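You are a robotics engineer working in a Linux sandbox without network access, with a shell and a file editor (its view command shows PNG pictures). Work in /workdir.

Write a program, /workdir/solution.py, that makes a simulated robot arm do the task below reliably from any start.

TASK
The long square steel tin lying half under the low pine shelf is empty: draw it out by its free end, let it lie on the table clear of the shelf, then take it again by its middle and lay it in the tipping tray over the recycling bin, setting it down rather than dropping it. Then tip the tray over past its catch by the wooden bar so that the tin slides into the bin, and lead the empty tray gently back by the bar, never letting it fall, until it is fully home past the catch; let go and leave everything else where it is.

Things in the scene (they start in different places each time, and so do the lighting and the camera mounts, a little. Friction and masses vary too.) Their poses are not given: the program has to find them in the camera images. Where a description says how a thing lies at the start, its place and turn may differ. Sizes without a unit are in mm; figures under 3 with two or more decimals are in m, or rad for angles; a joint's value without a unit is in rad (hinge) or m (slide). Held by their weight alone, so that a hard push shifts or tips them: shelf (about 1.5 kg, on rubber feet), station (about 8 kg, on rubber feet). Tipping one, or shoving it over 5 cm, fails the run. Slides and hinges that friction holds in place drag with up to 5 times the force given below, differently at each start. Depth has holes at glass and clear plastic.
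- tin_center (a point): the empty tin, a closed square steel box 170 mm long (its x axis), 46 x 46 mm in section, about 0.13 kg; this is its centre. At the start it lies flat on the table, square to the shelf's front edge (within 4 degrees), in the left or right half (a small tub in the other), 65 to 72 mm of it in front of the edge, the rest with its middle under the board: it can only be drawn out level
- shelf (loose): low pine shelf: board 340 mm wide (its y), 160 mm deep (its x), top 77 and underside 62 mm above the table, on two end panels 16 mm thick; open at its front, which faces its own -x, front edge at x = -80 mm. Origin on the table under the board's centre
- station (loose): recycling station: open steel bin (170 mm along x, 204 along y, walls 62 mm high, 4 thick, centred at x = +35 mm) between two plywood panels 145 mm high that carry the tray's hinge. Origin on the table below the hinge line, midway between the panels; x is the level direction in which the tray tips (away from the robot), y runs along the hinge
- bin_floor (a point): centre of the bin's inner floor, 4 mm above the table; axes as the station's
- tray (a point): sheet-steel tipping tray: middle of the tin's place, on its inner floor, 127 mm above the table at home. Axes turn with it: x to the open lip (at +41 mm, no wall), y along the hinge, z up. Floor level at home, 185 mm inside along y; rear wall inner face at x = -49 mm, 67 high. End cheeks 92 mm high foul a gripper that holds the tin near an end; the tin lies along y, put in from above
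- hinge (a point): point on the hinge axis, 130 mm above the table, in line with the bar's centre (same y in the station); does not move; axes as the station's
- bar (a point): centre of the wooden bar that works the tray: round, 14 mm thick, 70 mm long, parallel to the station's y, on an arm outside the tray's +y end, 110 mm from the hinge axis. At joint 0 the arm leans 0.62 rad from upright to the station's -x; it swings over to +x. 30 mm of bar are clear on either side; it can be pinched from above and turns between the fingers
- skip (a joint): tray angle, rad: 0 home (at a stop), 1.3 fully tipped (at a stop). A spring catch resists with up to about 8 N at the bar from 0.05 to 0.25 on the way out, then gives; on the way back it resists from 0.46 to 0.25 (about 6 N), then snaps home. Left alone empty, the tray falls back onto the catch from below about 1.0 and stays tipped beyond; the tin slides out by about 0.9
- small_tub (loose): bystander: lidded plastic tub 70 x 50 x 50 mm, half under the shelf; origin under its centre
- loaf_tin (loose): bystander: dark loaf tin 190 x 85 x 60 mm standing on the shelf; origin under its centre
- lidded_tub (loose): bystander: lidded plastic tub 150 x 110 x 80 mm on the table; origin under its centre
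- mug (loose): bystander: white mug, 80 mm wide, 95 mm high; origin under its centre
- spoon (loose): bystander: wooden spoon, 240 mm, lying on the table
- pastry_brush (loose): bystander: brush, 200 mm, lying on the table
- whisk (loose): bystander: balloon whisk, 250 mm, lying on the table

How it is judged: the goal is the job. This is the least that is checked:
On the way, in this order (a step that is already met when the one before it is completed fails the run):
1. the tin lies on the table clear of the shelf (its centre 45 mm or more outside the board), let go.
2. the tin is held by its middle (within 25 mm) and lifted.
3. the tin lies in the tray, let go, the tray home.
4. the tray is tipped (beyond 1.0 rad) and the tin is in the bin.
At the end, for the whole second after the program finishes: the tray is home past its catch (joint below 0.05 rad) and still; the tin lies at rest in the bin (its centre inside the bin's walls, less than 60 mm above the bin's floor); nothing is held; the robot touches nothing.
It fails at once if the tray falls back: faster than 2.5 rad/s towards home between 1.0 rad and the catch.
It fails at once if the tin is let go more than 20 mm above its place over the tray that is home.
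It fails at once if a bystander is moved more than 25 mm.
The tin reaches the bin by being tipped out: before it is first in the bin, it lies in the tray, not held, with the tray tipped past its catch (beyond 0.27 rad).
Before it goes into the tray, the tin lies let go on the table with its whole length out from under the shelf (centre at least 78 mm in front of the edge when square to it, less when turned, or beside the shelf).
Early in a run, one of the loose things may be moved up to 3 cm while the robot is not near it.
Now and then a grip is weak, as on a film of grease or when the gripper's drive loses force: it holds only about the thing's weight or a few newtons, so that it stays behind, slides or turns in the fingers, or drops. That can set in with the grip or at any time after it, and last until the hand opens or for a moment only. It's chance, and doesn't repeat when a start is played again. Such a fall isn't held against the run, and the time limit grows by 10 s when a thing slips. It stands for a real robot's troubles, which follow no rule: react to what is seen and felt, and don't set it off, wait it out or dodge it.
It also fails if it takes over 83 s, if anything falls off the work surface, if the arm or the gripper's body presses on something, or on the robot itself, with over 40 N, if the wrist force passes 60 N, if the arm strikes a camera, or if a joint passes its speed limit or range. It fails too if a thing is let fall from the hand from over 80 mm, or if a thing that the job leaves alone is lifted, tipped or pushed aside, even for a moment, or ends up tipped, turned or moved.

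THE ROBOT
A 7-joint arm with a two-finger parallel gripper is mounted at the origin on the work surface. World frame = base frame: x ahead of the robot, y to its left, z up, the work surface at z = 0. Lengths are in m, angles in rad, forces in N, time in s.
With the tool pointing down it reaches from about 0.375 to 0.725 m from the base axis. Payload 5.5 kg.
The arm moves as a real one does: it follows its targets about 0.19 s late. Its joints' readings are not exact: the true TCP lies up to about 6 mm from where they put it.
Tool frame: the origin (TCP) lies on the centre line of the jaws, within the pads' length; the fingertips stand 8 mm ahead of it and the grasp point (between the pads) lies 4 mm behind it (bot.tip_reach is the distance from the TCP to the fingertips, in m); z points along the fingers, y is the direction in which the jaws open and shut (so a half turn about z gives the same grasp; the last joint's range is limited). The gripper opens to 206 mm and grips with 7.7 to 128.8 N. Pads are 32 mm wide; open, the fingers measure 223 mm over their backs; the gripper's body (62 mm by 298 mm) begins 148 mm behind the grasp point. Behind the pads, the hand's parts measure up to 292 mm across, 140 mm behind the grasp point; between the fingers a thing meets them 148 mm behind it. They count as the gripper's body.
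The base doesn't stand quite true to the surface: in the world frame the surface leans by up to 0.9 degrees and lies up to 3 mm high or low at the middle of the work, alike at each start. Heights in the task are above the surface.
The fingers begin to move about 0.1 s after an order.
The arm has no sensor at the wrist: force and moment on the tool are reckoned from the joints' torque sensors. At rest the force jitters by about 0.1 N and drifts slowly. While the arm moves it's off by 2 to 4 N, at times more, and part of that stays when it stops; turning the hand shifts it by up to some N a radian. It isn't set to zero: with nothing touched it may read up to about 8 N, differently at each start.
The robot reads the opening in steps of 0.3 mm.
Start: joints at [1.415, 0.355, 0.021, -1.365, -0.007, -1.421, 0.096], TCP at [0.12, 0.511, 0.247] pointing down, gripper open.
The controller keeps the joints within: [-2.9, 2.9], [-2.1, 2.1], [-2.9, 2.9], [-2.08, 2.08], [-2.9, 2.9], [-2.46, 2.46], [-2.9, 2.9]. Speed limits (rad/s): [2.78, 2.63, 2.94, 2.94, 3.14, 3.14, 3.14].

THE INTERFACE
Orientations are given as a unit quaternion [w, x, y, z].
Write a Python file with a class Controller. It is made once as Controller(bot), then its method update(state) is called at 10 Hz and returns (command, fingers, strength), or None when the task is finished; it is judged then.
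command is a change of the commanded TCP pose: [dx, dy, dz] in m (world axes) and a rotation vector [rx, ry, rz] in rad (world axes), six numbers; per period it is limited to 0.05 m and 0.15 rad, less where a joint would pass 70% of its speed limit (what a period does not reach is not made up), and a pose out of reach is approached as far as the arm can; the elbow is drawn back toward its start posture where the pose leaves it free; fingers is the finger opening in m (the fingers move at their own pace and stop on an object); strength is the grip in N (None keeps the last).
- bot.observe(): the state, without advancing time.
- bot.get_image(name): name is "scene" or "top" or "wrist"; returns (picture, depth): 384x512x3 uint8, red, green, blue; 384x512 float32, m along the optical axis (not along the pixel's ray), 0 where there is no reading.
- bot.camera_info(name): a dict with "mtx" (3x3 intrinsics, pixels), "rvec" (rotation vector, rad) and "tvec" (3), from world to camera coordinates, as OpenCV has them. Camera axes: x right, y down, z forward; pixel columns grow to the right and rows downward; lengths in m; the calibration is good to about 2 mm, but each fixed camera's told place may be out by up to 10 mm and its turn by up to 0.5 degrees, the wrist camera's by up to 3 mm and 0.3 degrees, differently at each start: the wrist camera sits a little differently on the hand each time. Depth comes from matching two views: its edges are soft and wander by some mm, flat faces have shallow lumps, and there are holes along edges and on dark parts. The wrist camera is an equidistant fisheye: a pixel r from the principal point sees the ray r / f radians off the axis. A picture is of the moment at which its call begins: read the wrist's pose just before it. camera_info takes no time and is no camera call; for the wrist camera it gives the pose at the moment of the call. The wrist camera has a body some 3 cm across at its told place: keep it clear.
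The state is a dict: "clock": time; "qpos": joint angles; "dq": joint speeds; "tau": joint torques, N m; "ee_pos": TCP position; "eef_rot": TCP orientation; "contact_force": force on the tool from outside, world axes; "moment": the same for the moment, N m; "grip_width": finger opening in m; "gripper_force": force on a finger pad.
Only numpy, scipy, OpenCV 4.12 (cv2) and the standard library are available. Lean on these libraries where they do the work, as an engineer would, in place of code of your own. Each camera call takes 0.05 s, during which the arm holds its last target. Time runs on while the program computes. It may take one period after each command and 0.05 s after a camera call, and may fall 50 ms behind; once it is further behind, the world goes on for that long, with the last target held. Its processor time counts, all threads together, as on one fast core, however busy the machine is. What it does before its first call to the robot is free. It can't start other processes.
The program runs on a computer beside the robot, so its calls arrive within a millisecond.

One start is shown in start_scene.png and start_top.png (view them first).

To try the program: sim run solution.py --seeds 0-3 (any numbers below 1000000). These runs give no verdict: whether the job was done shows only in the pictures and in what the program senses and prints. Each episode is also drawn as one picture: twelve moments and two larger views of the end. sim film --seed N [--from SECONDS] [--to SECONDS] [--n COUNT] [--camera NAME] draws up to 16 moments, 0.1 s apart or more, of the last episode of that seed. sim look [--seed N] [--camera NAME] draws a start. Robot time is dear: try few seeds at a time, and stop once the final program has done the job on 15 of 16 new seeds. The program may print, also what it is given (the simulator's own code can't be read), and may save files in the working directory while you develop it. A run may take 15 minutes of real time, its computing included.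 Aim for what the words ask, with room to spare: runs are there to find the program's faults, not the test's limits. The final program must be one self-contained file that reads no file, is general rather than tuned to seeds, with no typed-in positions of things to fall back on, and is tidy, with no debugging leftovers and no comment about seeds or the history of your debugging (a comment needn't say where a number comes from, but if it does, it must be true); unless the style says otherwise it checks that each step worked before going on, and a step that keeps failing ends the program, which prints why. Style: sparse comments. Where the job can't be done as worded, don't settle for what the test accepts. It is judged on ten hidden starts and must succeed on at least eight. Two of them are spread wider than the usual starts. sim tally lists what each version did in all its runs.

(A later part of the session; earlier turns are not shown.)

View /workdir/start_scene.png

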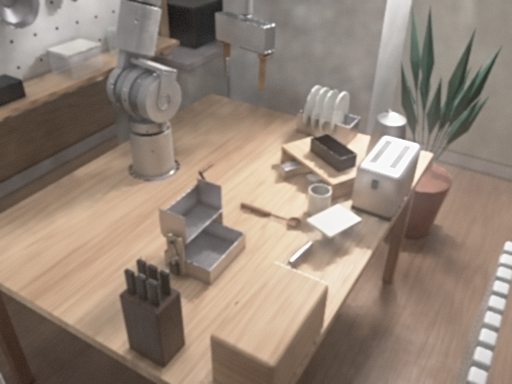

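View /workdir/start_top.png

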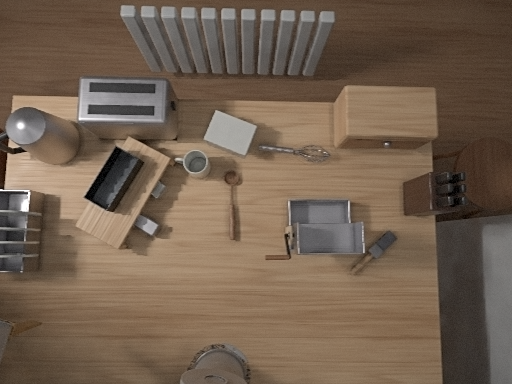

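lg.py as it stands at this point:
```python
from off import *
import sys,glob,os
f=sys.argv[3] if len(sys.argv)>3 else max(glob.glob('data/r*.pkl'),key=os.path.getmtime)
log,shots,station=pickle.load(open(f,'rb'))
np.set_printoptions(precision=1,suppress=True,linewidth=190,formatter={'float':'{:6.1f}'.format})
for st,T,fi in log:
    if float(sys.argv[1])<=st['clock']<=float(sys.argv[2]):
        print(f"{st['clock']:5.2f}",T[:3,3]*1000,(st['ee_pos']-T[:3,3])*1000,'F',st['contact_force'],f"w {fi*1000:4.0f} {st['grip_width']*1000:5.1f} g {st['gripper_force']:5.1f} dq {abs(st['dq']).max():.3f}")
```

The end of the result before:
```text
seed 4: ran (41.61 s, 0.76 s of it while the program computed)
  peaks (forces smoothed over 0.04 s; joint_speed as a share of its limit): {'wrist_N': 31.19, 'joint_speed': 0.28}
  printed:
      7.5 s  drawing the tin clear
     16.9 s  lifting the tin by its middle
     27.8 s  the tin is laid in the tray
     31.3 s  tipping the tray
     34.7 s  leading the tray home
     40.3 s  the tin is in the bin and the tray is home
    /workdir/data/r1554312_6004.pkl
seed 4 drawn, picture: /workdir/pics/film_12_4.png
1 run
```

```bash
cd /workdir; python3 lg.py 6.5 11.5; echo; python3 lg.py 16 18.5; echo;  python3 lg.py 22 40
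```

View /workdir/pics/film_12_4.png

```text
 6.56 [ 448.3  238.4   29.9] [   0.2   -0.9   30.0] F [  -3.5    1.0    0.6] w   68  67.9 g   0.0 dq 0.270
 6.66 [ 448.3  238.6   21.8] [  -0.0   -0.6   26.9] F [  -3.1   -0.3   -0.1] w   68  67.9 g   0.0 dq 0.263
 6.76 [ 448.2  238.7   16.3] [  -0.2   -0.4   21.7] F [  -1.4    0.5   -0.4] w   68  67.9 g   0.0 dq 0.241
 6.86 [ 448.2  238.7   14.4] [  -0.3   -0.3   14.4] F [  -2.3    0.6   -1.0] w   68  67.9 g   0.0 dq 0.198
 6.96 [ 448.2  238.7   14.4] [  -0.3   -0.2    7.2] F [  -2.2   -0.4   -0.9] w   68  67.9 g   0.0 dq 0.138
 7.06 [ 448.2  238.7   17.4] [  -0.4   -0.1   -0.2] F [  -2.6    0.0   -0.9] w    0  67.9 g   0.0 dq 0.073
 7.16 [ 448.2  238.7   17.4] [  -0.1    0.2   -1.7] F [  -2.2    0.1   -0.9] w    0  67.9 g   0.0 dq 0.014
 7.26 [ 448.2  238.7   17.4] [  -0.1    0.3   -1.8] F [  -2.1   -0.0   -0.2] w    0  52.1 g   0.0 dq 0.003
 7.36 [ 448.2  238.7   17.4] [  -0.1    0.4   -1.8] F [  -2.5   -0.9    4.8] w    0  46.0 g  15.9 dq 0.003
 7.46 [ 448.2  238.7   18.4] [  -0.1    0.4   -2.8] F [  -3.9   -1.7   11.4] w    0  46.0 g  15.9 dq 0.004
 7.56 [ 448.2  238.7   19.4] [  -0.1    0.4   -3.8] F [  -4.7   -2.2   16.0] w    0  46.0 g  15.9 dq 0.004
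 7.66 [ 447.4  237.7   19.4] [   0.7    1.8   -3.7] F [  -2.0    0.2   -1.8] w    0  46.0 g  15.9 dq 0.013
 7.76 [ 445.1  234.7   19.4] [   2.4    4.9   -2.9] F [  -1.7    0.6   -2.6] w    0  46.0 g  15.9 dq 0.039
 7.86 [ 441.6  230.1   19.4] [   6.0    9.6   -1.3] F [  -1.3    0.9   -2.7] w    0  46.0 g  15.9 dq 0.039
 7.96 [ 436.9  224.1   19.4] [  10.3   15.1    0.3] F [  -0.6    2.5   -2.4] w    0  46.0 g  15.9 dq 0.070
 8.06 [ 431.3  217.0   19.4] [  11.0   18.5    0.4] F [  -1.9    1.7   -2.8] w    0  46.0 g  15.9 dq 0.156
 8.16 [ 425.1  209.0   19.4] [  12.6   21.9   -0.2] F [  -1.8    2.7   -3.1] w    0  46.0 g  15.9 dq 0.201
 8.26 [ 418.3  200.3   19.4] [  15.5   22.9   -0.0] F [  -2.0    2.8   -1.9] w    0  46.0 g  15.9 dq 0.220
 8.36 [ 411.3  191.2   19.4] [  18.4   23.0    0.5] F [  -2.2    1.6   -1.9] w    0  46.0 g  15.9 dq 0.243
 8.46 [ 404.1  182.0   19.3] [  19.4   24.3    0.6] F [  -3.3    1.9   -2.6] w    0  46.0 g  15.9 dq 0.264
 8.56 [ 397.1  173.0   19.3] [  19.6   25.0    0.5] F [  -2.1    0.7   -2.6] w    0  46.0 g  15.9 dq 0.275
 8.66 [ 390.3  164.3   19.3] [  19.3   24.8    0.5] F [  -2.2   -0.6   -1.9] w    0  46.0 g  15.9 dq 0.276
 8.76 [ 384.1  156.3   19.3] [  18.5   23.8    0.5] F [  -3.1   -0.1   -2.8] w    0  46.0 g  15.9 dq 0.266
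 8.86 [ 378.5  149.1   19.3] [  17.2   22.1    0.5] F [  -3.4   -0.6   -2.2] w    0  46.0 g  15.9 dq 0.248
 8.96 [ 373.8  143.1   19.3] [  15.3   19.8    0.5] F [  -2.6   -0.0   -1.3] w    0  46.0 g  15.9 dq 0.222
 9.06 [ 370.3  138.5   19.3] [  13.0   16.5    0.5] F [  -3.2    0.4   -1.9] w    0  46.0 g  15.9 dq 0.186
 9.16 [ 368.0  135.6   19.3] [  10.4   11.7    0.5] F [  -2.8    1.7   -0.8] w    0  46.0 g  15.9 dq 0.156
 9.26 [ 367.2  134.6   19.3] [   7.3    6.2    0.5] F [  -3.3    0.6   -1.3] w    0  46.0 g  15.9 dq 0.152
 9.36 [ 367.2  134.6   19.3] [   4.0    2.3    0.5] F [  -3.9    0.1   -1.4] w    0  46.0 g  15.9 dq 0.126
 9.46 [ 367.2  134.6   19.3] [   1.9    0.7    0.5] F [  -3.5    0.1   -0.6] w    0  46.0 g  15.9 dq 0.069
 9.56 [ 367.2  134.6   19.3] [   0.9    0.7    0.4] F [  -3.3    0.4   -0.7] w    0  46.0 g  15.9 dq 0.026
 9.66 [ 367.2  134.6   18.3] [   0.6    1.0    1.4] F [  -2.6    0.4   -0.7] w    0  46.0 g  15.9 dq 0.009
 9.76 [ 367.2  134.6   17.3] [   0.5    1.0    2.4] F [  -2.6    0.2   -0.9] w    0  46.0 g   8.0 dq 0.009
 9.86 [ 367.2  134.6   16.3] [   0.7    0.8    3.3] F [  -2.4   -0.2   -0.9] w    0  46.0 g   8.0 dq 0.020
 9.96 [ 367.2  134.6   15.3] [   1.0    1.0    4.2] F [  -2.5    0.0   -1.0] w    0  46.0 g   8.0 dq 0.025
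10.06 [ 367.2  134.6   14.3] [   1.4    1.3    5.0] F [  -2.8    0.6   -1.2] w    0  46.0 g   8.0 dq 0.027
10.16 [ 367.2  134.6   13.3] [   1.4    1.4    5.0] F [  -3.2    0.4   -0.7] w    0  46.0 g   8.0 dq 0.040
10.26 [ 367.2  134.6   12.3] [   0.9    1.0    4.3] F [  -3.4    0.9    0.1] w    0  46.0 g   8.0 dq 0.046
10.36 [ 367.2  134.6   15.4] [   0.7    0.8   -0.3] F [  -4.9    2.4   15.5] w    0  46.0 g   8.0 dq 0.031
10.46 [ 367.2  134.6   15.4] [   0.7    0.8   -1.2] F [  -4.6    2.6   15.8] w   68  46.0 g   8.0 dq 0.014
10.56 [ 367.2  134.6   15.4] [   0.6    0.6   -1.2] F [  -4.0    0.6    0.3] w   68  46.0 g   8.0 dq 0.013
10.66 [ 367.2  134.6   15.4] [   0.6    0.4   -1.1] F [  -4.0    0.6    0.5] w   68  61.1 g   0.0 dq 0.005
10.76 [ 367.1  134.6   20.4] [   0.6    0.3   -6.1] F [  -3.7    0.8    0.5] w   68  67.2 g   0.0 dq 0.010
10.86 [ 367.0  134.7   34.3] [  -0.6   -0.2  -19.9] F [  -3.4    0.9    0.6] w   68  67.9 g   0.0 dq 0.051
10.96 [ 366.9  134.8   55.2] [  -3.4   -1.2  -39.5] F [  -3.0    1.5   -1.8] w   68  67.9 g   0.0 dq 0.164
11.06 [ 366.6  134.9   81.4] [  -4.7   -1.4  -57.9] F [  -3.4    0.7   -2.3] w   68  67.9 g   0.0 dq 0.347
11.16 [ 366.4  135.1  111.2] [  -3.2   -1.0  -71.9] F [  -2.8    1.6   -2.0] w   68  67.9 g   0.0 dq 0.525
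11.26 [ 366.2  135.3  142.7] [  -2.3   -0.3  -81.9] F [  -3.8    2.0   -2.2] w   68  67.9 g   0.0 dq 0.685
11.36 [ 365.9  135.5  174.2] [  -1.8    0.3  -87.2] F [  -4.5    1.2   -0.7] w   68  67.9 g   0.0 dq 0.798
11.46 [ 365.7  135.6  204.0] [  -1.1    1.0  -87.4] F [  -2.7    0.4   -0.6] w   68  67.9 g   0.0 dq 0.860

16.06 [ 408.1  185.1   22.0] [   0.6   -2.1   27.1] F [  -3.2    0.4   -0.7] w   68  67.9 g   0.0 dq 0.290
16.16 [ 408.0  185.1   16.5] [   0.3   -1.3   21.8] F [  -4.8    0.6   -0.9] w   68  67.9 g   0.0 dq 0.264
16.26 [ 408.0  185.2   14.6] [  -0.1   -0.5   14.4] F [  -5.0   -0.2   -2.7] w   68  67.9 g   0.0 dq 0.217
16.36 [ 408.0  185.2   14.6] [  -0.3   -0.3    7.2] F [  -4.5   -0.6   -1.4] w   68  67.9 g   0.0 dq 0.152
16.46 [ 408.0  185.2   17.6] [  -0.3   -0.2   -0.1] F [  -3.6    0.2   -0.5] w    0  67.9 g   0.0 dq 0.079
16.56 [ 408.0  185.2   17.6] [  -0.1    0.0   -1.7] F [  -3.3    1.0   -0.5] w    0  67.9 g   0.0 dq 0.014
16.66 [ 408.0  185.2   17.6] [  -0.1    0.1   -1.7] F [  -3.1    0.9   -0.2] w    0  52.1 g   0.0 dq 0.001
16.76 [ 408.0  185.2   17.6] [  -0.1    0.1   -1.7] F [  -3.0    0.9   -0.3] w    0  46.0 g  16.0 dq 0.002
16.86 [ 408.0  185.2   21.8] [  -0.1    0.1   -5.9] F [  -2.9    0.7    0.6] w    0  46.0 g  16.0 dq 0.002
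16.96 [ 408.0  185.2   31.1] [  -0.5    0.0  -15.1] F [  -3.0    1.0   -1.5] w    0  46.0 g  16.0 dq 0.043
17.06 [ 408.0  185.2   40.3] [  -2.3   -0.6  -22.7] F [  -3.9    1.4   -2.4] w    0  46.0 g  16.0 dq 0.120
17.16 [ 408.0  185.2   44.6] [  -2.5   -0.1  -21.0] F [  -4.2    0.7   -2.2] w    0  46.0 g  16.0 dq 0.196
17.26 [ 408.0  185.2   44.6] [  -0.9    1.2  -11.7] F [  -3.1    0.2   -2.1] w    0  46.0 g  16.0 dq 0.199
17.36 [ 408.0  185.2   44.6] [   1.1    2.1   -3.4] F [  -2.9    1.9   -0.9] w    0  46.0 g  16.0 dq 0.123
17.46 [ 408.0  185.2   49.7] [   1.6    2.0   -4.9] F [  -1.8    1.2   -1.1] w    0  46.0 g  16.0 dq 0.049
17.61 [ 408.0  185.2   63.7] [   0.0    1.1  -18.6] F [  -1.4    2.2   -1.7] w    0  46.0 g  16.0 dq 0.038
17.71 [ 408.0  185.2   84.6] [  -1.8   -0.2  -38.3] F [  -1.9    2.2   -3.7] w    0  46.0 g  16.0 dq 0.149
17.81 [ 408.0  185.2  110.5] [  -2.7   -1.2  -56.6] F [  -2.2    1.3   -3.5] w    0  46.0 g  16.0 dq 0.324
17.91 [ 408.0  185.2  139.3] [  -2.1   -0.9  -69.9] F [  -2.8    1.0   -3.8] w    0  46.0 g  16.0 dq 0.488
18.01 [ 408.0  185.2  169.1] [  -1.4   -0.3  -78.1] F [  -2.7   -0.4   -3.5] w    0  46.0 g  16.0 dq 0.630
18.11 [ 408.0  185.2  198.0] [  -0.7    0.1  -81.0] F [  -1.0    1.2   -2.3] w    0  46.0 g  16.0 dq 0.721
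18.21 [ 408.0  185.2  223.8] [   0.1   -0.1  -78.2] F [  -3.6   -0.0   -2.7] w    0  46.0 g  16.0 dq 0.763
18.31 [ 408.0  185.2  244.8] [   0.9   -0.6  -69.7] F [  -1.9   -0.1   -2.5] w    0  46.0 g  16.0 dq 0.755
18.41 [ 408.0  185.2  258.8] [   1.1   -0.0  -55.7] F [  -3.2   -0.0   -0.6] w    0  46.0 g  16.0 dq 0.690

22.01 [ 433.4 -187.6  263.9] [   0.4    1.1    0.3] F [   2.1    4.2   -0.6] w    0  46.0 g  16.0 dq 0.125
22.11 [ 433.4 -187.6  263.9] [  -0.6    1.2    0.4] F [   2.1    4.0   -0.5] w    0  46.0 g  16.0 dq 0.125
22.21 [ 433.4 -187.6  263.9] [  -1.0    1.2    0.5] F [   2.3    3.9   -0.5] w    0  46.0 g  16.0 dq 0.123
22.31 [ 433.4 -187.6  263.9] [  -1.1    1.1    0.5] F [   2.2    4.4   -0.6] w    0  46.0 g  16.0 dq 0.117
22.41 [ 437.9 -190.1  263.6] [  -5.0    3.2    0.7] F [   2.3    4.3   -0.4] w    0  46.0 g  16.0 dq 0.113
22.56 [ 449.9 -196.7  263.0] [ -16.7    9.7    1.3] F [   1.8    4.5   -0.7] w    0  46.0 g  16.0 dq 0.084
22.66 [ 467.3 -206.2  262.0] [ -33.2   18.5    1.9] F [   0.2    5.0   -1.7] w    0  46.0 g  16.0 dq 0.116
22.76 [ 487.9 -217.5  260.9] [ -46.4   25.9    3.8] F [  -1.1    4.3   -1.8] w    0  46.0 g  16.0 dq 0.279
22.86 [ 509.6 -229.4  259.7] [ -53.1   30.2    5.7] F [   0.1    2.4   -2.2] w    0  46.0 g  16.0 dq 0.476
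22.96 [ 530.3 -240.8  258.6] [ -55.5   31.6    6.1] F [   1.7    3.0   -1.7] w    0  46.0 g  16.0 dq 0.586
23.06 [ 547.7 -250.3  257.6] [ -52.8   29.8    5.8] F [   1.1    2.4   -0.1] w    0  46.0 g  16.0 dq 0.669
23.16 [ 559.7 -256.9  256.9] [ -44.0   24.6    5.1] F [   0.7    2.6   -1.7] w    0  46.0 g  16.0 dq 0.701
23.26 [ 564.2 -259.3  256.7] [ -28.8   16.1    4.2] F [   1.4    2.3   -1.0] w    0  46.0 g  16.0 dq 0.650
23.36 [ 564.2 -259.3  256.7] [ -12.6    7.2    3.0] F [   2.0    1.7   -2.0] w    0  46.0 g  16.0 dq 0.498
23.46 [ 564.2 -259.3  256.7] [  -2.2    1.4    1.9] F [   3.1    2.1   -1.4] w    0  46.0 g  16.0 dq 0.257
23.56 [ 564.2 -259.3  256.7] [   0.5   -0.4    1.1] F [   2.9    2.4   -1.7] w    0  46.0 g  16.0 dq 0.107
23.66 [ 564.2 -259.3  256.7] [  -0.2   -0.0    0.6] F [   1.2    2.7   -2.2] w    0  46.0 g  16.0 dq 0.085
23.76 [ 564.2 -259.3  256.7] [   0.3    0.4    0.1] F [   1.1    2.5   -2.0] w    0  46.0 g  16.0 dq 0.088
23.86 [ 564.2 -259.3  256.7] [   1.1    0.7   -0.5] F [   1.4    2.7   -2.2] w    0  46.0 g  16.0 dq 0.085
23.96 [ 564.2 -259.3  256.7] [   1.2    0.6   -0.6] F [   1.1    2.7   -1.7] w    0  46.0 g  16.0 dq 0.078
24.06 [ 564.2 -259.3  256.7] [   0.6    0.5   -0.3] F [   1.0    2.5   -1.7] w    0  46.0 g  16.0 dq 0.073
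24.16 [ 564.2 -259.4  255.2] [   0.1    0.5    1.6] F [   0.8    2.3   -1.5] w    0  46.0 g  16.0 dq 0.071
24.26 [ 564.2 -259.4  250.9] [  -0.2    0.6    6.2] F [   1.0    2.4   -1.3] w    0  46.0 g  16.0 dq 0.069
24.36 [ 564.2 -259.5  244.3] [  -1.0    1.0   12.2] F [   1.0    2.8   -1.6] w    0  46.0 g  16.0 dq 0.058
24.46 [ 564.3 -259.6  235.9] [  -1.7    1.3   18.2] F [   0.8    3.2   -1.3] w    0  46.0 g  16.0 dq 0.130
24.56 [ 564.3 -259.8  226.1] [  -0.8    1.0   23.1] F [   2.1    2.6   -1.0] w    0  46.0 g  16.0 dq 0.176
24.66 [ 564.4 -259.9  215.4] [  -0.7    1.0   26.7] F [   2.3    3.9   -0.8] w    0  46.0 g  16.0 dq 0.214
24.76 [ 564.4 -260.1  204.2] [  -0.5    1.0   29.7] F [   2.3    3.4   -1.3] w    0  46.0 g  16.0 dq 0.247
24.86 [ 564.5 -260.2  193.0] [  -0.2    0.9   32.2] F [   1.2    2.8   -1.7] w    0  46.0 g  16.0 dq 0.268
24.96 [ 564.5 -260.4  182.3] [   0.2    0.7   33.7] F [   0.1    2.8   -1.7] w    0  46.0 g  16.0 dq 0.278
25.06 [ 564.6 -260.5  172.5] [   0.3    0.7   32.4] F [   1.7    3.2   -0.8] w    0  46.0 g  16.0 dq 0.278
25.16 [ 564.6 -260.6  164.1] [   0.1    0.7   28.5] F [   2.5    3.5   -2.2] w    0  46.0 g  16.0 dq 0.264
25.26 [ 564.6 -260.7  157.5] [  -0.2    0.8   23.6] F [  -0.0    3.0   -1.6] w    0  46.0 g  16.0 dq 0.242
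25.36 [ 564.6 -260.8  153.2] [  -0.3    0.8   18.1] F [   1.0    2.2   -1.6] w    0  46.0 g  16.0 dq 0.209
25.46 [ 564.7 -260.8  151.7] [  -0.2    0.6   11.9] F [   1.8    2.4   -2.4] w    0  46.0 g  16.0 dq 0.166
25.56 [ 564.7 -260.8  151.7] [  -0.2    0.5    6.1] F [   1.7    2.6   -2.3] w    0  46.0 g  16.0 dq 0.113
25.66 [ 564.7 -260.8  151.7] [  -0.1    0.5    2.6] F [   2.2    3.4   -2.4] w    0  46.0 g  16.0 dq 0.060
25.76 [ 564.7 -260.8  150.7] [   0.1    0.4    2.2] F [   2.5    3.1   -1.6] w    0  46.0 g  16.0 dq 0.032
25.86 [ 564.7 -260.8  149.7] [   0.4    0.3    2.5] F [   2.8    3.3   -1.0] w    0  46.0 g   8.0 dq 0.032
25.96 [ 564.7 -260.8  148.7] [   0.5    0.2    2.7] F [   2.7    3.7   -0.9] w    0  46.0 g   8.0 dq 0.030
26.06 [ 564.7 -260.8  147.7] [   0.2    0.3    2.5] F [   2.4    4.0   -1.5] w    0  46.0 g   8.0 dq 0.031
26.16 [ 564.7 -260.8  146.7] [  -0.1    0.4    2.3] F [   2.9    4.1   -0.9] w    0  46.0 g   8.0 dq 0.029
26.26 [ 564.7 -260.8  145.7] [  -0.2    0.5    2.2] F [   3.0    3.6   -1.5] w    0  46.0 g   8.0 dq 0.026
26.36 [ 564.7 -260.8  144.7] [  -0.1    0.5    2.2] F [   2.4    3.8   -2.1] w    0  46.0 g   8.0 dq 0.025
26.46 [ 564.7 -260.8  143.7] [  -0.1    0.5    2.2] F [   2.1    4.0   -2.2] w    0  46.0 g   8.0 dq 0.025
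26.56 [ 564.7 -260.8  145.3] [  -0.1    0.5   -0.3] F [   0.5    5.3   11.1] w    0  46.0 g   8.0 dq 0.021
26.66 [ 564.7 -260.8  145.3] [  -0.1    0.3   -0.8] F [  -0.4    5.8   14.7] w   60  46.0 g   8.0 dq 0.021
26.81 [ 564.7 -260.8  145.3] [   0.1    0.2   -0.9] F [   0.3    4.3    4.4] w   60  46.0 g   8.0 dq 0.020
26.91 [ 564.7 -260.8  145.3] [  -0.1    0.4   -1.1] F [   1.3    4.3   -1.0] w   60  56.9 g   0.0 dq 0.021
27.01 [ 564.6 -260.8  150.1] [  -0.1    0.4   -5.6] F [   1.1    4.3   -1.1] w   60  59.7 g   0.0 dq 0.021
27.11 [ 564.6 -260.6  162.7] [   0.2    0.2  -17.6] F [   1.5    4.4   -0.6] w   60  60.0 g   0.0 dq 0.022
27.21 [ 564.5 -260.4  180.6] [   0.7   -0.2  -34.0] F [   3.0    3.8   -0.8] w   60  60.0 g   0.0 dq 0.071
27.31 [ 564.4 -260.1  201.0] [  -2.3    0.8  -48.5] F [   1.1    4.2   -2.1] w   60  60.0 g   0.0 dq 0.291
27.41 [ 564.3 -259.8  221.5] [  -1.7    0.5  -54.7] F [   1.7    3.7   -0.9] w   60  60.0 g   0.0 dq 0.372
27.51 [ 564.3 -259.6  239.3] [   0.3   -0.2  -53.7] F [   2.0    2.4   -1.6] w   60  60.0 g   0.0 dq 0.454
27.61 [ 564.2 -259.4  251.9] [   1.0   -0.4  -46.3] F [   0.9    3.1   -0.9] w   60  60.0 g   0.0 dq 0.481
27.71 [ 564.2 -259.3  256.7] [   1.5   -0.5  -31.8] F [   2.5    2.0   -0.6] w   60  60.0 g   0.0 dq 0.445
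27.81 [ 564.2 -259.3  260.1] [   2.3   -0.6  -18.9] F [   1.3    2.7    0.1] w   60  60.0 g   0.0 dq 0.336
27.91 [ 564.1 -259.2  266.6] [   2.7   -0.7  -14.6] F [   0.9    3.3    1.1] w   60  60.0 g   0.0 dq 0.212
28.01 [ 564.1 -259.2  270.0] [   1.2   -0.2  -12.9] F [   1.1    1.7   -0.4] w   60  60.0 g   0.0 dq 0.159
28.11 [ 562.9 -254.3  269.9] [   0.5   -4.4   -9.0] F [   0.3    2.6   -2.1] w   80  60.0 g   0.0 dq 0.154
28.21 [ 559.5 -241.1  269.8] [   4.4  -17.5   -4.0] F [   1.1    2.0   -2.1] w   80  60.0 g   0.0 dq 0.101
28.31 [ 554.6 -221.9  269.6] [  10.0  -36.0   -0.2] F [   2.9    1.0   -1.8] w   80  74.4 g   0.0 dq 0.075
28.41 [ 548.9 -199.3  269.4] [  12.5  -53.1    2.2] F [   1.2   -0.7    1.7] w   80  79.2 g   0.0 dq 0.269
28.51 [ 542.8 -175.5  269.1] [  14.2  -62.7    2.0] F [   2.1   -0.1   -0.8] w   80  79.9 g   0.0 dq 0.446
28.61 [ 537.0 -152.8  268.9] [  14.3  -65.2    1.6] F [   0.6    1.7   -1.0] w   80  79.9 g   0.0 dq 0.484
28.71 [ 532.2 -133.7  268.7] [  13.4  -61.9    1.8] F [   1.6    1.6   -1.1] w   80  79.9 g   0.0 dq 0.474
28.81 [ 528.8 -120.5  268.5] [  11.1  -52.0    2.1] F [   1.1    2.7   -0.9] w   80  79.9 g   0.0 dq 0.430
28.91 [ 527.5 -115.6  268.5] [   6.9  -35.3    2.1] F [   0.7    3.6   -1.0] w   80  79.9 g   0.0 dq 0.351
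29.01 [ 527.5 -115.6  268.5] [   2.6  -17.6    1.9] F [   1.6    5.9   -0.7] w   80  79.9 g   0.0 dq 0.265
29.11 [ 527.5 -115.6  268.5] [   0.8   -6.1    1.6] F [   1.9    6.8   -1.0] w   80  79.9 g   0.0 dq 0.147
29.21 [ 527.5 -115.6  268.5] [   0.4   -1.9    1.3] F [   1.6    4.5   -1.5] w   80  79.9 g   0.0 dq 0.051
29.31 [ 528.6 -112.7  267.1] [  -0.4   -4.2    2.4] F [   1.9    3.5   -2.1] w   45  79.9 g   0.0 dq 0.018
29.46 [ 531.0 -106.4  264.2] [  -3.0  -10.5    4.9] F [   1.4    3.3   -2.0] w   45  79.9 g   0.0 dq 0.018
29.56 [ 533.4 -100.1  261.3] [  -5.1  -15.3    7.2] F [   0.8    2.2   -2.1] w   45  64.1 g   0.0 dq 0.057
29.66 [ 534.5  -97.3  260.0] [  -4.7  -14.2    7.5] F [   0.7    1.7   -2.4] w   45  47.7 g   0.0 dq 0.098
29.76 [ 534.5  -97.3  257.5] [  -2.8   -8.5    8.6] F [   0.6    2.0   -2.2] w   45  45.3 g   0.0 dq 0.111
29.86 [ 534.5  -97.3  250.9] [  -1.3   -3.4   13.3] F [   1.4    3.1   -1.3] w   45  44.9 g   0.0 dq 0.077
29.96 [ 534.5  -97.3  241.6] [  -0.0   -0.7   19.7] F [   1.3    2.0   -0.8] w   45  44.9 g   0.0 dq 0.081
30.06 [ 534.5  -97.3  230.9] [   1.0    0.4   25.5] F [   1.2    2.4   -0.4] w   45  44.9 g   0.0 dq 0.152
30.16 [ 534.5  -97.3  220.2] [   1.4    1.3   28.5] F [   1.5    3.8   -0.5] w   45  44.9 g   0.0 dq 0.216
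30.26 [ 534.5  -97.3  210.8] [   0.7    1.3   28.0] F [   2.8    3.5   -0.7] w   45  44.9 g   0.0 dq 0.253
30.36 [ 534.5  -97.3  204.2] [  -0.2    0.7   24.0] F [   1.9    4.3   -1.7] w   45  44.9 g   0.0 dq 0.259
30.46 [ 534.5  -97.3  201.7] [  -0.6    0.3   16.5] F [   1.9    4.1   -2.6] w   45  44.9 g   0.0 dq 0.231
30.56 [ 534.5  -97.3  201.7] [  -0.7    0.5    8.3] F [   1.7    4.8   -1.9] w   45  44.9 g   0.0 dq 0.171
30.66 [ 534.5  -97.3  201.7] [  -0.7    0.6    3.1] F [   1.3    5.1   -1.8] w   45  44.9 g   0.0 dq 0.090
30.76 [ 534.5  -97.3  201.7] [  -0.3    0.5    1.2] F [   1.6    5.0   -1.8] w   45  44.9 g   0.0 dq 0.036
30.86 [ 534.5  -97.3  201.7] [   0.5    0.4    1.1] F [   1.5    5.0   -1.4] w    0  44.9 g   0.0 dq 0.013
30.96 [ 534.5  -97.3  201.7] [   0.7    0.3    1.1] F [   1.2    4.7   -1.6] w    0  44.9 g   0.0 dq 0.008
31.06 [ 534.5  -97.3  201.7] [   0.7    0.3    1.2] F [   1.1    4.7   -1.8] w    0  29.2 g   0.0 dq 0.008
31.16 [ 534.5  -97.3  201.7] [   0.4    0.4    0.9] F [  -7.4    6.3    5.9] w    0  13.0 g  12.0 dq 0.010
31.26 [ 534.9  -97.3  202.1] [  -0.5    0.5    0.3] F [  -6.3    6.7    7.0] w    0  13.0 g  12.0 dq 0.008
31.36 [ 536.2  -97.5  203.0] [  -1.8    0.7   -0.7] F [  -6.2    6.6    7.3] w    0  13.0 g  12.0 dq 0.005
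31.46 [ 538.3  -97.9  204.4] [  -4.0    1.1   -2.3] F [  -6.4    7.4   12.1] w    0  13.0 g  12.0 dq 0.006
31.56 [ 541.2  -98.3  206.3] [  -6.8    1.6   -4.5] F [ -11.5    9.9   22.2] w    0  13.0 g  12.0 dq 0.019
31.66 [ 544.8  -98.8  208.5] [ -10.2    2.1   -6.3] F [ -11.4    5.9   11.0] w    0  13.0 g  12.0 dq 0.069
31.76 [ 549.1  -99.5  210.8] [ -12.9    2.5   -7.5] F [ -12.5    4.2   11.3] w    0  13.0 g  12.0 dq 0.116
31.86 [ 554.1 -100.3  213.2] [ -15.2    3.0   -7.9] F [ -13.2    0.0   12.4] w    0  13.0 g  12.0 dq 0.149
31.96 [ 559.7 -101.1  215.5] [ -17.0    3.5   -7.9] F [ -14.9   -2.9   12.6] w    0  13.0 g  12.0 dq 0.174
32.06 [ 565.8 -102.1  217.6] [ -19.9    3.9   -8.0] F [ -20.2   -1.9   14.1] w    0  13.0 g  12.0 dq 0.190
32.16 [ 572.3 -103.1  219.5] [ -22.1    4.3   -7.5] F [ -23.9   -1.1   23.0] w    0  13.0 g  12.0 dq 0.226
32.26 [ 579.2 -104.2  220.9] [ -22.0    4.7   -6.3] F [ -15.2   -1.0   17.2] w    0  13.0 g  12.0 dq 0.251
32.36 [ 586.4 -105.4  222.0] [ -20.8    4.5   -4.8] F [  -5.7   -2.5    9.6] w    0  13.0 g  12.0 dq 0.263
32.46 [ 593.7 -106.5  222.5] [ -20.1    4.2   -3.5] F [  -1.2   -5.9    3.1] w    0  13.0 g  12.0 dq 0.266
32.56 [ 601.0 -107.7  222.6] [ -21.0    4.4   -2.5] F [  -3.7   -5.1    5.0] w    0  13.0 g  12.0 dq 0.266
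32.66 [ 608.2 -108.9  222.2] [ -21.2    4.7   -1.4] F [  -2.5   -3.2    3.5] w    0  13.0 g  12.0 dq 0.274
32.76 [ 615.2 -110.0  221.3] [ -20.7    4.9   -0.1] F [  -2.8   -3.8    4.1] w    0  13.0 g  12.0 dq 0.271
32.86 [ 621.9 -111.1  220.0] [ -20.0    5.0    1.1] F [  -4.2   -3.1    2.7] w    0  13.0 g  12.0 dq 0.264
32.96 [ 628.1 -112.1  218.4] [ -19.0    5.1    2.2] F [  -2.4   -3.8    1.9] w    0  13.0 g  12.0 dq 0.252
33.06 [ 633.8 -113.1  216.5] [ -17.7    5.1    3.0] F [  -1.7   -3.5    0.8] w    0  13.0 g  12.0 dq 0.238
33.16 [ 639.0 -113.9  214.6] [ -16.2    5.0    3.6] F [  -1.2   -2.4    1.7] w    0  13.0 g  12.0 dq 0.221
33.26 [ 643.5 -114.7  212.6] [ -14.5    4.9    3.9] F [  -0.9   -2.3    0.5] w    0  13.0 g  12.0 dq 0.200
33.36 [ 647.2 -115.3  210.7] [ -12.6    4.8    3.8] F [  -0.3   -1.3    0.2] w    0  13.0 g  12.0 dq 0.178
33.46 [ 650.2 -115.8  209.1] [ -10.6    4.5    3.5] F [   0.7   -0.9    0.2] w    0  13.0 g  12.0 dq 0.155
33.56 [ 652.5 -116.2  207.9] [  -8.8    4.2    3.0] F [  -0.3    0.2   -0.3] w    0  13.0 g  12.0 dq 0.147
33.66 [ 653.8 -116.4  207.1] [  -6.6    3.8    2.5] F [  -1.9    1.1   -5.1] w    0  13.0 g  12.0 dq 0.118
33.76 [ 654.3 -116.5  206.8] [  -4.1    3.2    1.4] F [  -1.4    3.5   -5.3] w    0  13.0 g  12.0 dq 0.084
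33.86 [ 654.3 -116.5  206.8] [  -2.0    2.7    0.5] F [  -1.4    6.6   -5.9] w    0  13.0 g  12.0 dq 0.054
33.96 [ 654.3 -116.5  206.8] [  -0.9    2.5   -0.1] F [  -1.8    7.4   -6.5] w    0  13.0 g  12.0 dq 0.023
34.06 [ 654.3 -116.5  206.8] [  -0.4    2.4   -0.4] F [  -1.2    7.8   -5.9] w    0  13.0 g  12.0 dq 0.006
34.16 [ 654.3 -116.5  206.8] [  -0.3    2.4   -0.4] F [  -1.7    7.9   -6.2] w    0  13.0 g  12.0 dq 0.005
34.26 [ 654.3 -116.5  206.8] [  -0.3    2.4   -0.4] F [  -1.8    7.9   -6.4] w    0  13.0 g  12.0 dq 0.004
34.36 [ 654.3 -116.5  206.8] [  -0.2    2.4   -0.4] F [  -1.9    7.9   -6.6] w    0  13.0 g  12.0 dq 0.005
34.46 [ 654.3 -116.5  206.8] [  -0.2    2.4   -0.4] F [  -1.8    7.9   -6.8] w    0  13.0 g  12.0 dq 0.004
34.56 [ 654.3 -116.5  206.8] [  -0.2    2.4   -0.4] F [  -2.2    7.9   -7.1] w    0  13.0 g  12.0 dq 0.003
34.66 [ 654.0 -116.4  207.0] [   0.2    2.3   -0.6] F [  -2.4    7.8   -7.4] w    0  13.0 g  12.0 dq 0.003
34.76 [ 653.1 -116.3  207.5] [   1.1    2.2   -1.2] F [  -2.5    7.7   -7.7] w    0  13.0 g  12.0 dq 0.003
34.86 [ 651.6 -116.0  208.4] [   2.6    1.9   -2.1] F [  -2.6    7.8   -7.9] w    0  13.0 g  12.0 dq 0.001
34.96 [ 649.6 -115.7  209.5] [   4.7    1.6   -3.2] F [  -2.4    8.0   -7.8] w    0  13.0 g  12.0 dq 0.001
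35.06 [ 647.0 -115.3  210.9] [   7.1    1.2   -4.6] F [   1.6    9.2   -2.5] w    0  13.0 g  12.0 dq 0.013
35.16 [ 644.0 -114.8  212.4] [   9.2    0.8   -5.7] F [   5.4   11.6    2.1] w    0  13.0 g  12.0 dq 0.045
35.26 [ 640.5 -114.2  213.9] [  10.4    0.5   -6.0] F [   8.1   13.6    3.0] w    0  13.0 g  12.0 dq 0.076
35.36 [ 636.5 -113.5  215.5] [  11.6    0.1   -6.0] F [   6.2    9.6    0.8] w    0  13.0 g  12.0 dq 0.098
35.46 [ 632.1 -112.8  217.1] [  13.0   -0.1   -6.1] F [   6.8    9.9    1.8] w    0  13.0 g  12.0 dq 0.109
35.56 [ 627.4 -112.0  218.6] [  14.3   -0.6   -6.0] F [   5.9   12.5    2.2] w    0  13.0 g  12.0 dq 0.126
35.66 [ 622.3 -111.2  219.9] [  15.4   -1.1   -5.7] F [   6.0   14.6    3.3] w    0  13.0 g  12.0 dq 0.142
35.76 [ 616.9 -110.3  221.0] [  16.3   -1.6   -5.2] F [   6.7   15.8    4.0] w    0  13.0 g  12.0 dq 0.159
35.86 [ 611.3 -109.4  221.8] [  17.0   -2.1   -4.5] F [   5.4   14.8    4.6] w    0  13.0 g  12.0 dq 0.173
35.96 [ 605.5 -108.4  222.4] [  17.5   -2.4   -3.8] F [   5.3   14.0    3.8] w    0  13.0 g  12.0 dq 0.186
36.06 [ 599.6 -107.5  222.6] [  17.9   -2.7   -3.0] F [   5.7   13.7    2.8] w    0  13.0 g  12.0 dq 0.197
36.16 [ 593.7 -106.5  222.5] [  18.0   -3.0   -2.1] F [   5.3   12.0    1.8] w    0  13.0 g  12.0 dq 0.207
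36.26 [ 587.7 -105.6  222.1] [  18.0   -3.2   -1.3] F [   4.8   12.4    1.2] w    0  13.0 g  12.0 dq 0.214
36.36 [ 581.9 -104.6  221.4] [  17.9   -3.3   -0.4] F [   4.7   11.0    1.4] w    0  13.0 g  12.0 dq 0.218
36.46 [ 576.2 -103.7  220.3] [  17.5   -3.4    0.5] F [   4.4    9.2    0.4] w    0  13.0 g  12.0 dq 0.222
36.56 [ 570.6 -102.9  219.0] [  17.1   -3.5    1.4] F [   4.0    9.1   -0.4] w    0  13.0 g  12.0 dq 0.222
36.66 [ 565.4 -102.0  217.5] [  16.5   -3.6    2.2] F [   3.9    9.4    0.6] w    0  13.0 g  12.0 dq 0.220
36.76 [ 560.4 -101.3  215.8] [  15.8   -3.6    2.9] F [   6.5    8.3    0.8] w    0  13.0 g  12.0 dq 0.213
36.86 [ 555.8 -100.5  213.9] [  16.5   -3.6    4.0] F [   9.7    8.0    5.2] w    0  13.0 g  12.0 dq 0.196
36.96 [ 551.5  -99.9  212.0] [  15.8   -3.5    4.8] F [   8.9    7.7    4.1] w    0  13.0 g  12.0 dq 0.201
37.06 [ 547.7  -99.3  210.0] [  14.2   -3.4    4.9] F [   6.5    8.2    2.5] w    0  13.0 g  12.0 dq 0.197
37.16 [ 544.3  -98.8  208.2] [  12.2   -3.1    4.5] F [   4.2    7.4   -1.1] w    0  13.0 g  12.0 dq 0.186
37.26 [ 541.4  -98.3  206.4] [  10.3   -2.9    4.1] F [   1.9    7.4   -2.0] w    0  13.0 g  12.0 dq 0.169
37.36 [ 539.0  -98.0  204.9] [   8.6   -2.6    3.5] F [   1.0    6.2   -4.8] w    0  13.0 g  12.0 dq 0.167
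37.46 [ 537.0  -97.7  203.6] [   6.8   -2.4    3.2] F [   2.7    4.4  -10.6] w    0  13.0 g  12.0 dq 0.155
37.56 [ 535.6  -97.4  202.6] [   5.5   -2.1    3.0] F [   7.1    0.7  -14.3] w    0  12.7 g  12.0 dq 0.119
37.66 [ 534.7  -97.3  202.0] [   4.7   -2.0    2.8] F [   9.3   -1.7  -17.2] w    0  13.0 g  12.0 dq 0.085
37.76 [ 534.5  -97.3  201.7] [   3.4   -1.7    2.0] F [   8.6   -2.0  -16.0] w    0  13.0 g  12.0 dq 0.065
37.86 [ 534.5  -97.3  201.7] [   2.0   -1.4    1.1] F [   8.0   -2.1  -14.9] w    0  13.0 g  12.0 dq 0.044
37.96 [ 534.5  -97.3  201.7] [   1.2   -1.3    0.6] F [   7.8   -2.3  -14.2] w    0  13.0 g  12.0 dq 0.020
38.06 [ 534.5  -97.3  201.7] [   1.0   -1.3    0.4] F [   7.3   -2.0  -13.4] w    0  13.0 g  12.0 dq 0.008
38.16 [ 534.5  -97.3  201.7] [   1.0   -1.3    0.4] F [   7.3   -2.2  -13.6] w   45  13.0 g  12.0 dq 0.007
38.26 [ 534.5  -97.3  201.7] [   1.0   -1.3    0.4] F [   7.5   -2.3  -14.1] w   45  13.0 g  12.0 dq 0.005
38.36 [ 534.5  -97.3  201.7] [   0.9   -0.6    0.5] F [   1.9    2.0   -2.0] w   45  28.8 g   0.0 dq 0.012
38.46 [ 534.5  -97.3  201.7] [   0.9   -0.1    0.6] F [   2.2    1.9   -1.9] w   45  42.9 g   0.0 dq 0.008
38.56 [ 534.4  -97.2  206.8] [   0.9    0.0   -4.3] F [   2.2    1.8   -2.0] w   45  44.6 g   0.0 dq 0.007
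38.66 [ 534.4  -97.0  219.4] [   0.9   -0.0  -17.0] F [   2.3    1.8   -1.9] w   45  44.9 g   0.0 dq 0.004
38.76 [ 534.3  -96.8  235.9] [  -0.2   -0.1  -32.8] F [   2.6    2.7   -3.6] w   45  44.9 g   0.0 dq 0.132
38.86 [ 534.2  -96.6  252.3] [  -3.8   -0.2  -43.0] F [  -0.1    3.0   -4.6] w   45  44.9 g   0.0 dq 0.287
38.96 [ 534.2  -96.4  264.9] [  -2.4   -0.5  -41.6] F [   1.3    2.5   -3.1] w   45  44.9 g   0.0 dq 0.358
39.06 [ 534.2  -96.3  270.0] [   0.0    1.1  -30.1] F [   2.7    3.6    0.7] w   45  44.9 g   0.0 dq 0.382
39.16 [ 538.9  -98.2  269.9] [  -3.5    4.7  -15.2] F [   1.9    4.1    0.2] w   80  44.9 g   0.0 dq 0.313
39.26 [ 551.2 -103.1  269.8] [ -15.0   10.2   -4.9] F [   0.7    2.9    0.5] w   80  44.9 g   0.0 dq 0.195
39.36 [ 568.1 -109.8  269.6] [ -30.6   15.1    0.9] F [  -0.5    3.2   -0.4] w   80  60.7 g   0.0 dq 0.173
39.46 [ 586.4 -117.0  269.4] [ -43.5   18.7    3.6] F [  -0.4    4.4   -0.5] w   80  77.2 g   0.0 dq 0.350
39.56 [ 603.2 -123.7  269.3] [ -48.0   20.2    4.1] F [   0.2    3.1   -1.6] w   80  79.6 g   0.0 dq 0.538
39.66 [ 615.5 -128.6  269.1] [ -43.7   18.5    4.1] F [   1.0    3.6   -1.5] w   80  79.9 g   0.0 dq 0.650
39.76 [ 620.3 -130.5  269.1] [ -30.8   13.5    3.9] F [   0.6    2.8   -0.9] w   80  79.9 g   0.0 dq 0.662
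39.86 [ 620.3 -130.5  269.1] [ -15.1    7.4    3.4] F [   2.4    3.2   -0.7] w   80  79.9 g   0.0 dq 0.547
39.96 [ 620.3 -130.5  269.1] [  -4.3    3.3    2.7] F [   1.8    2.8   -0.5] w   80  79.9 g   0.0 dq 0.309
```

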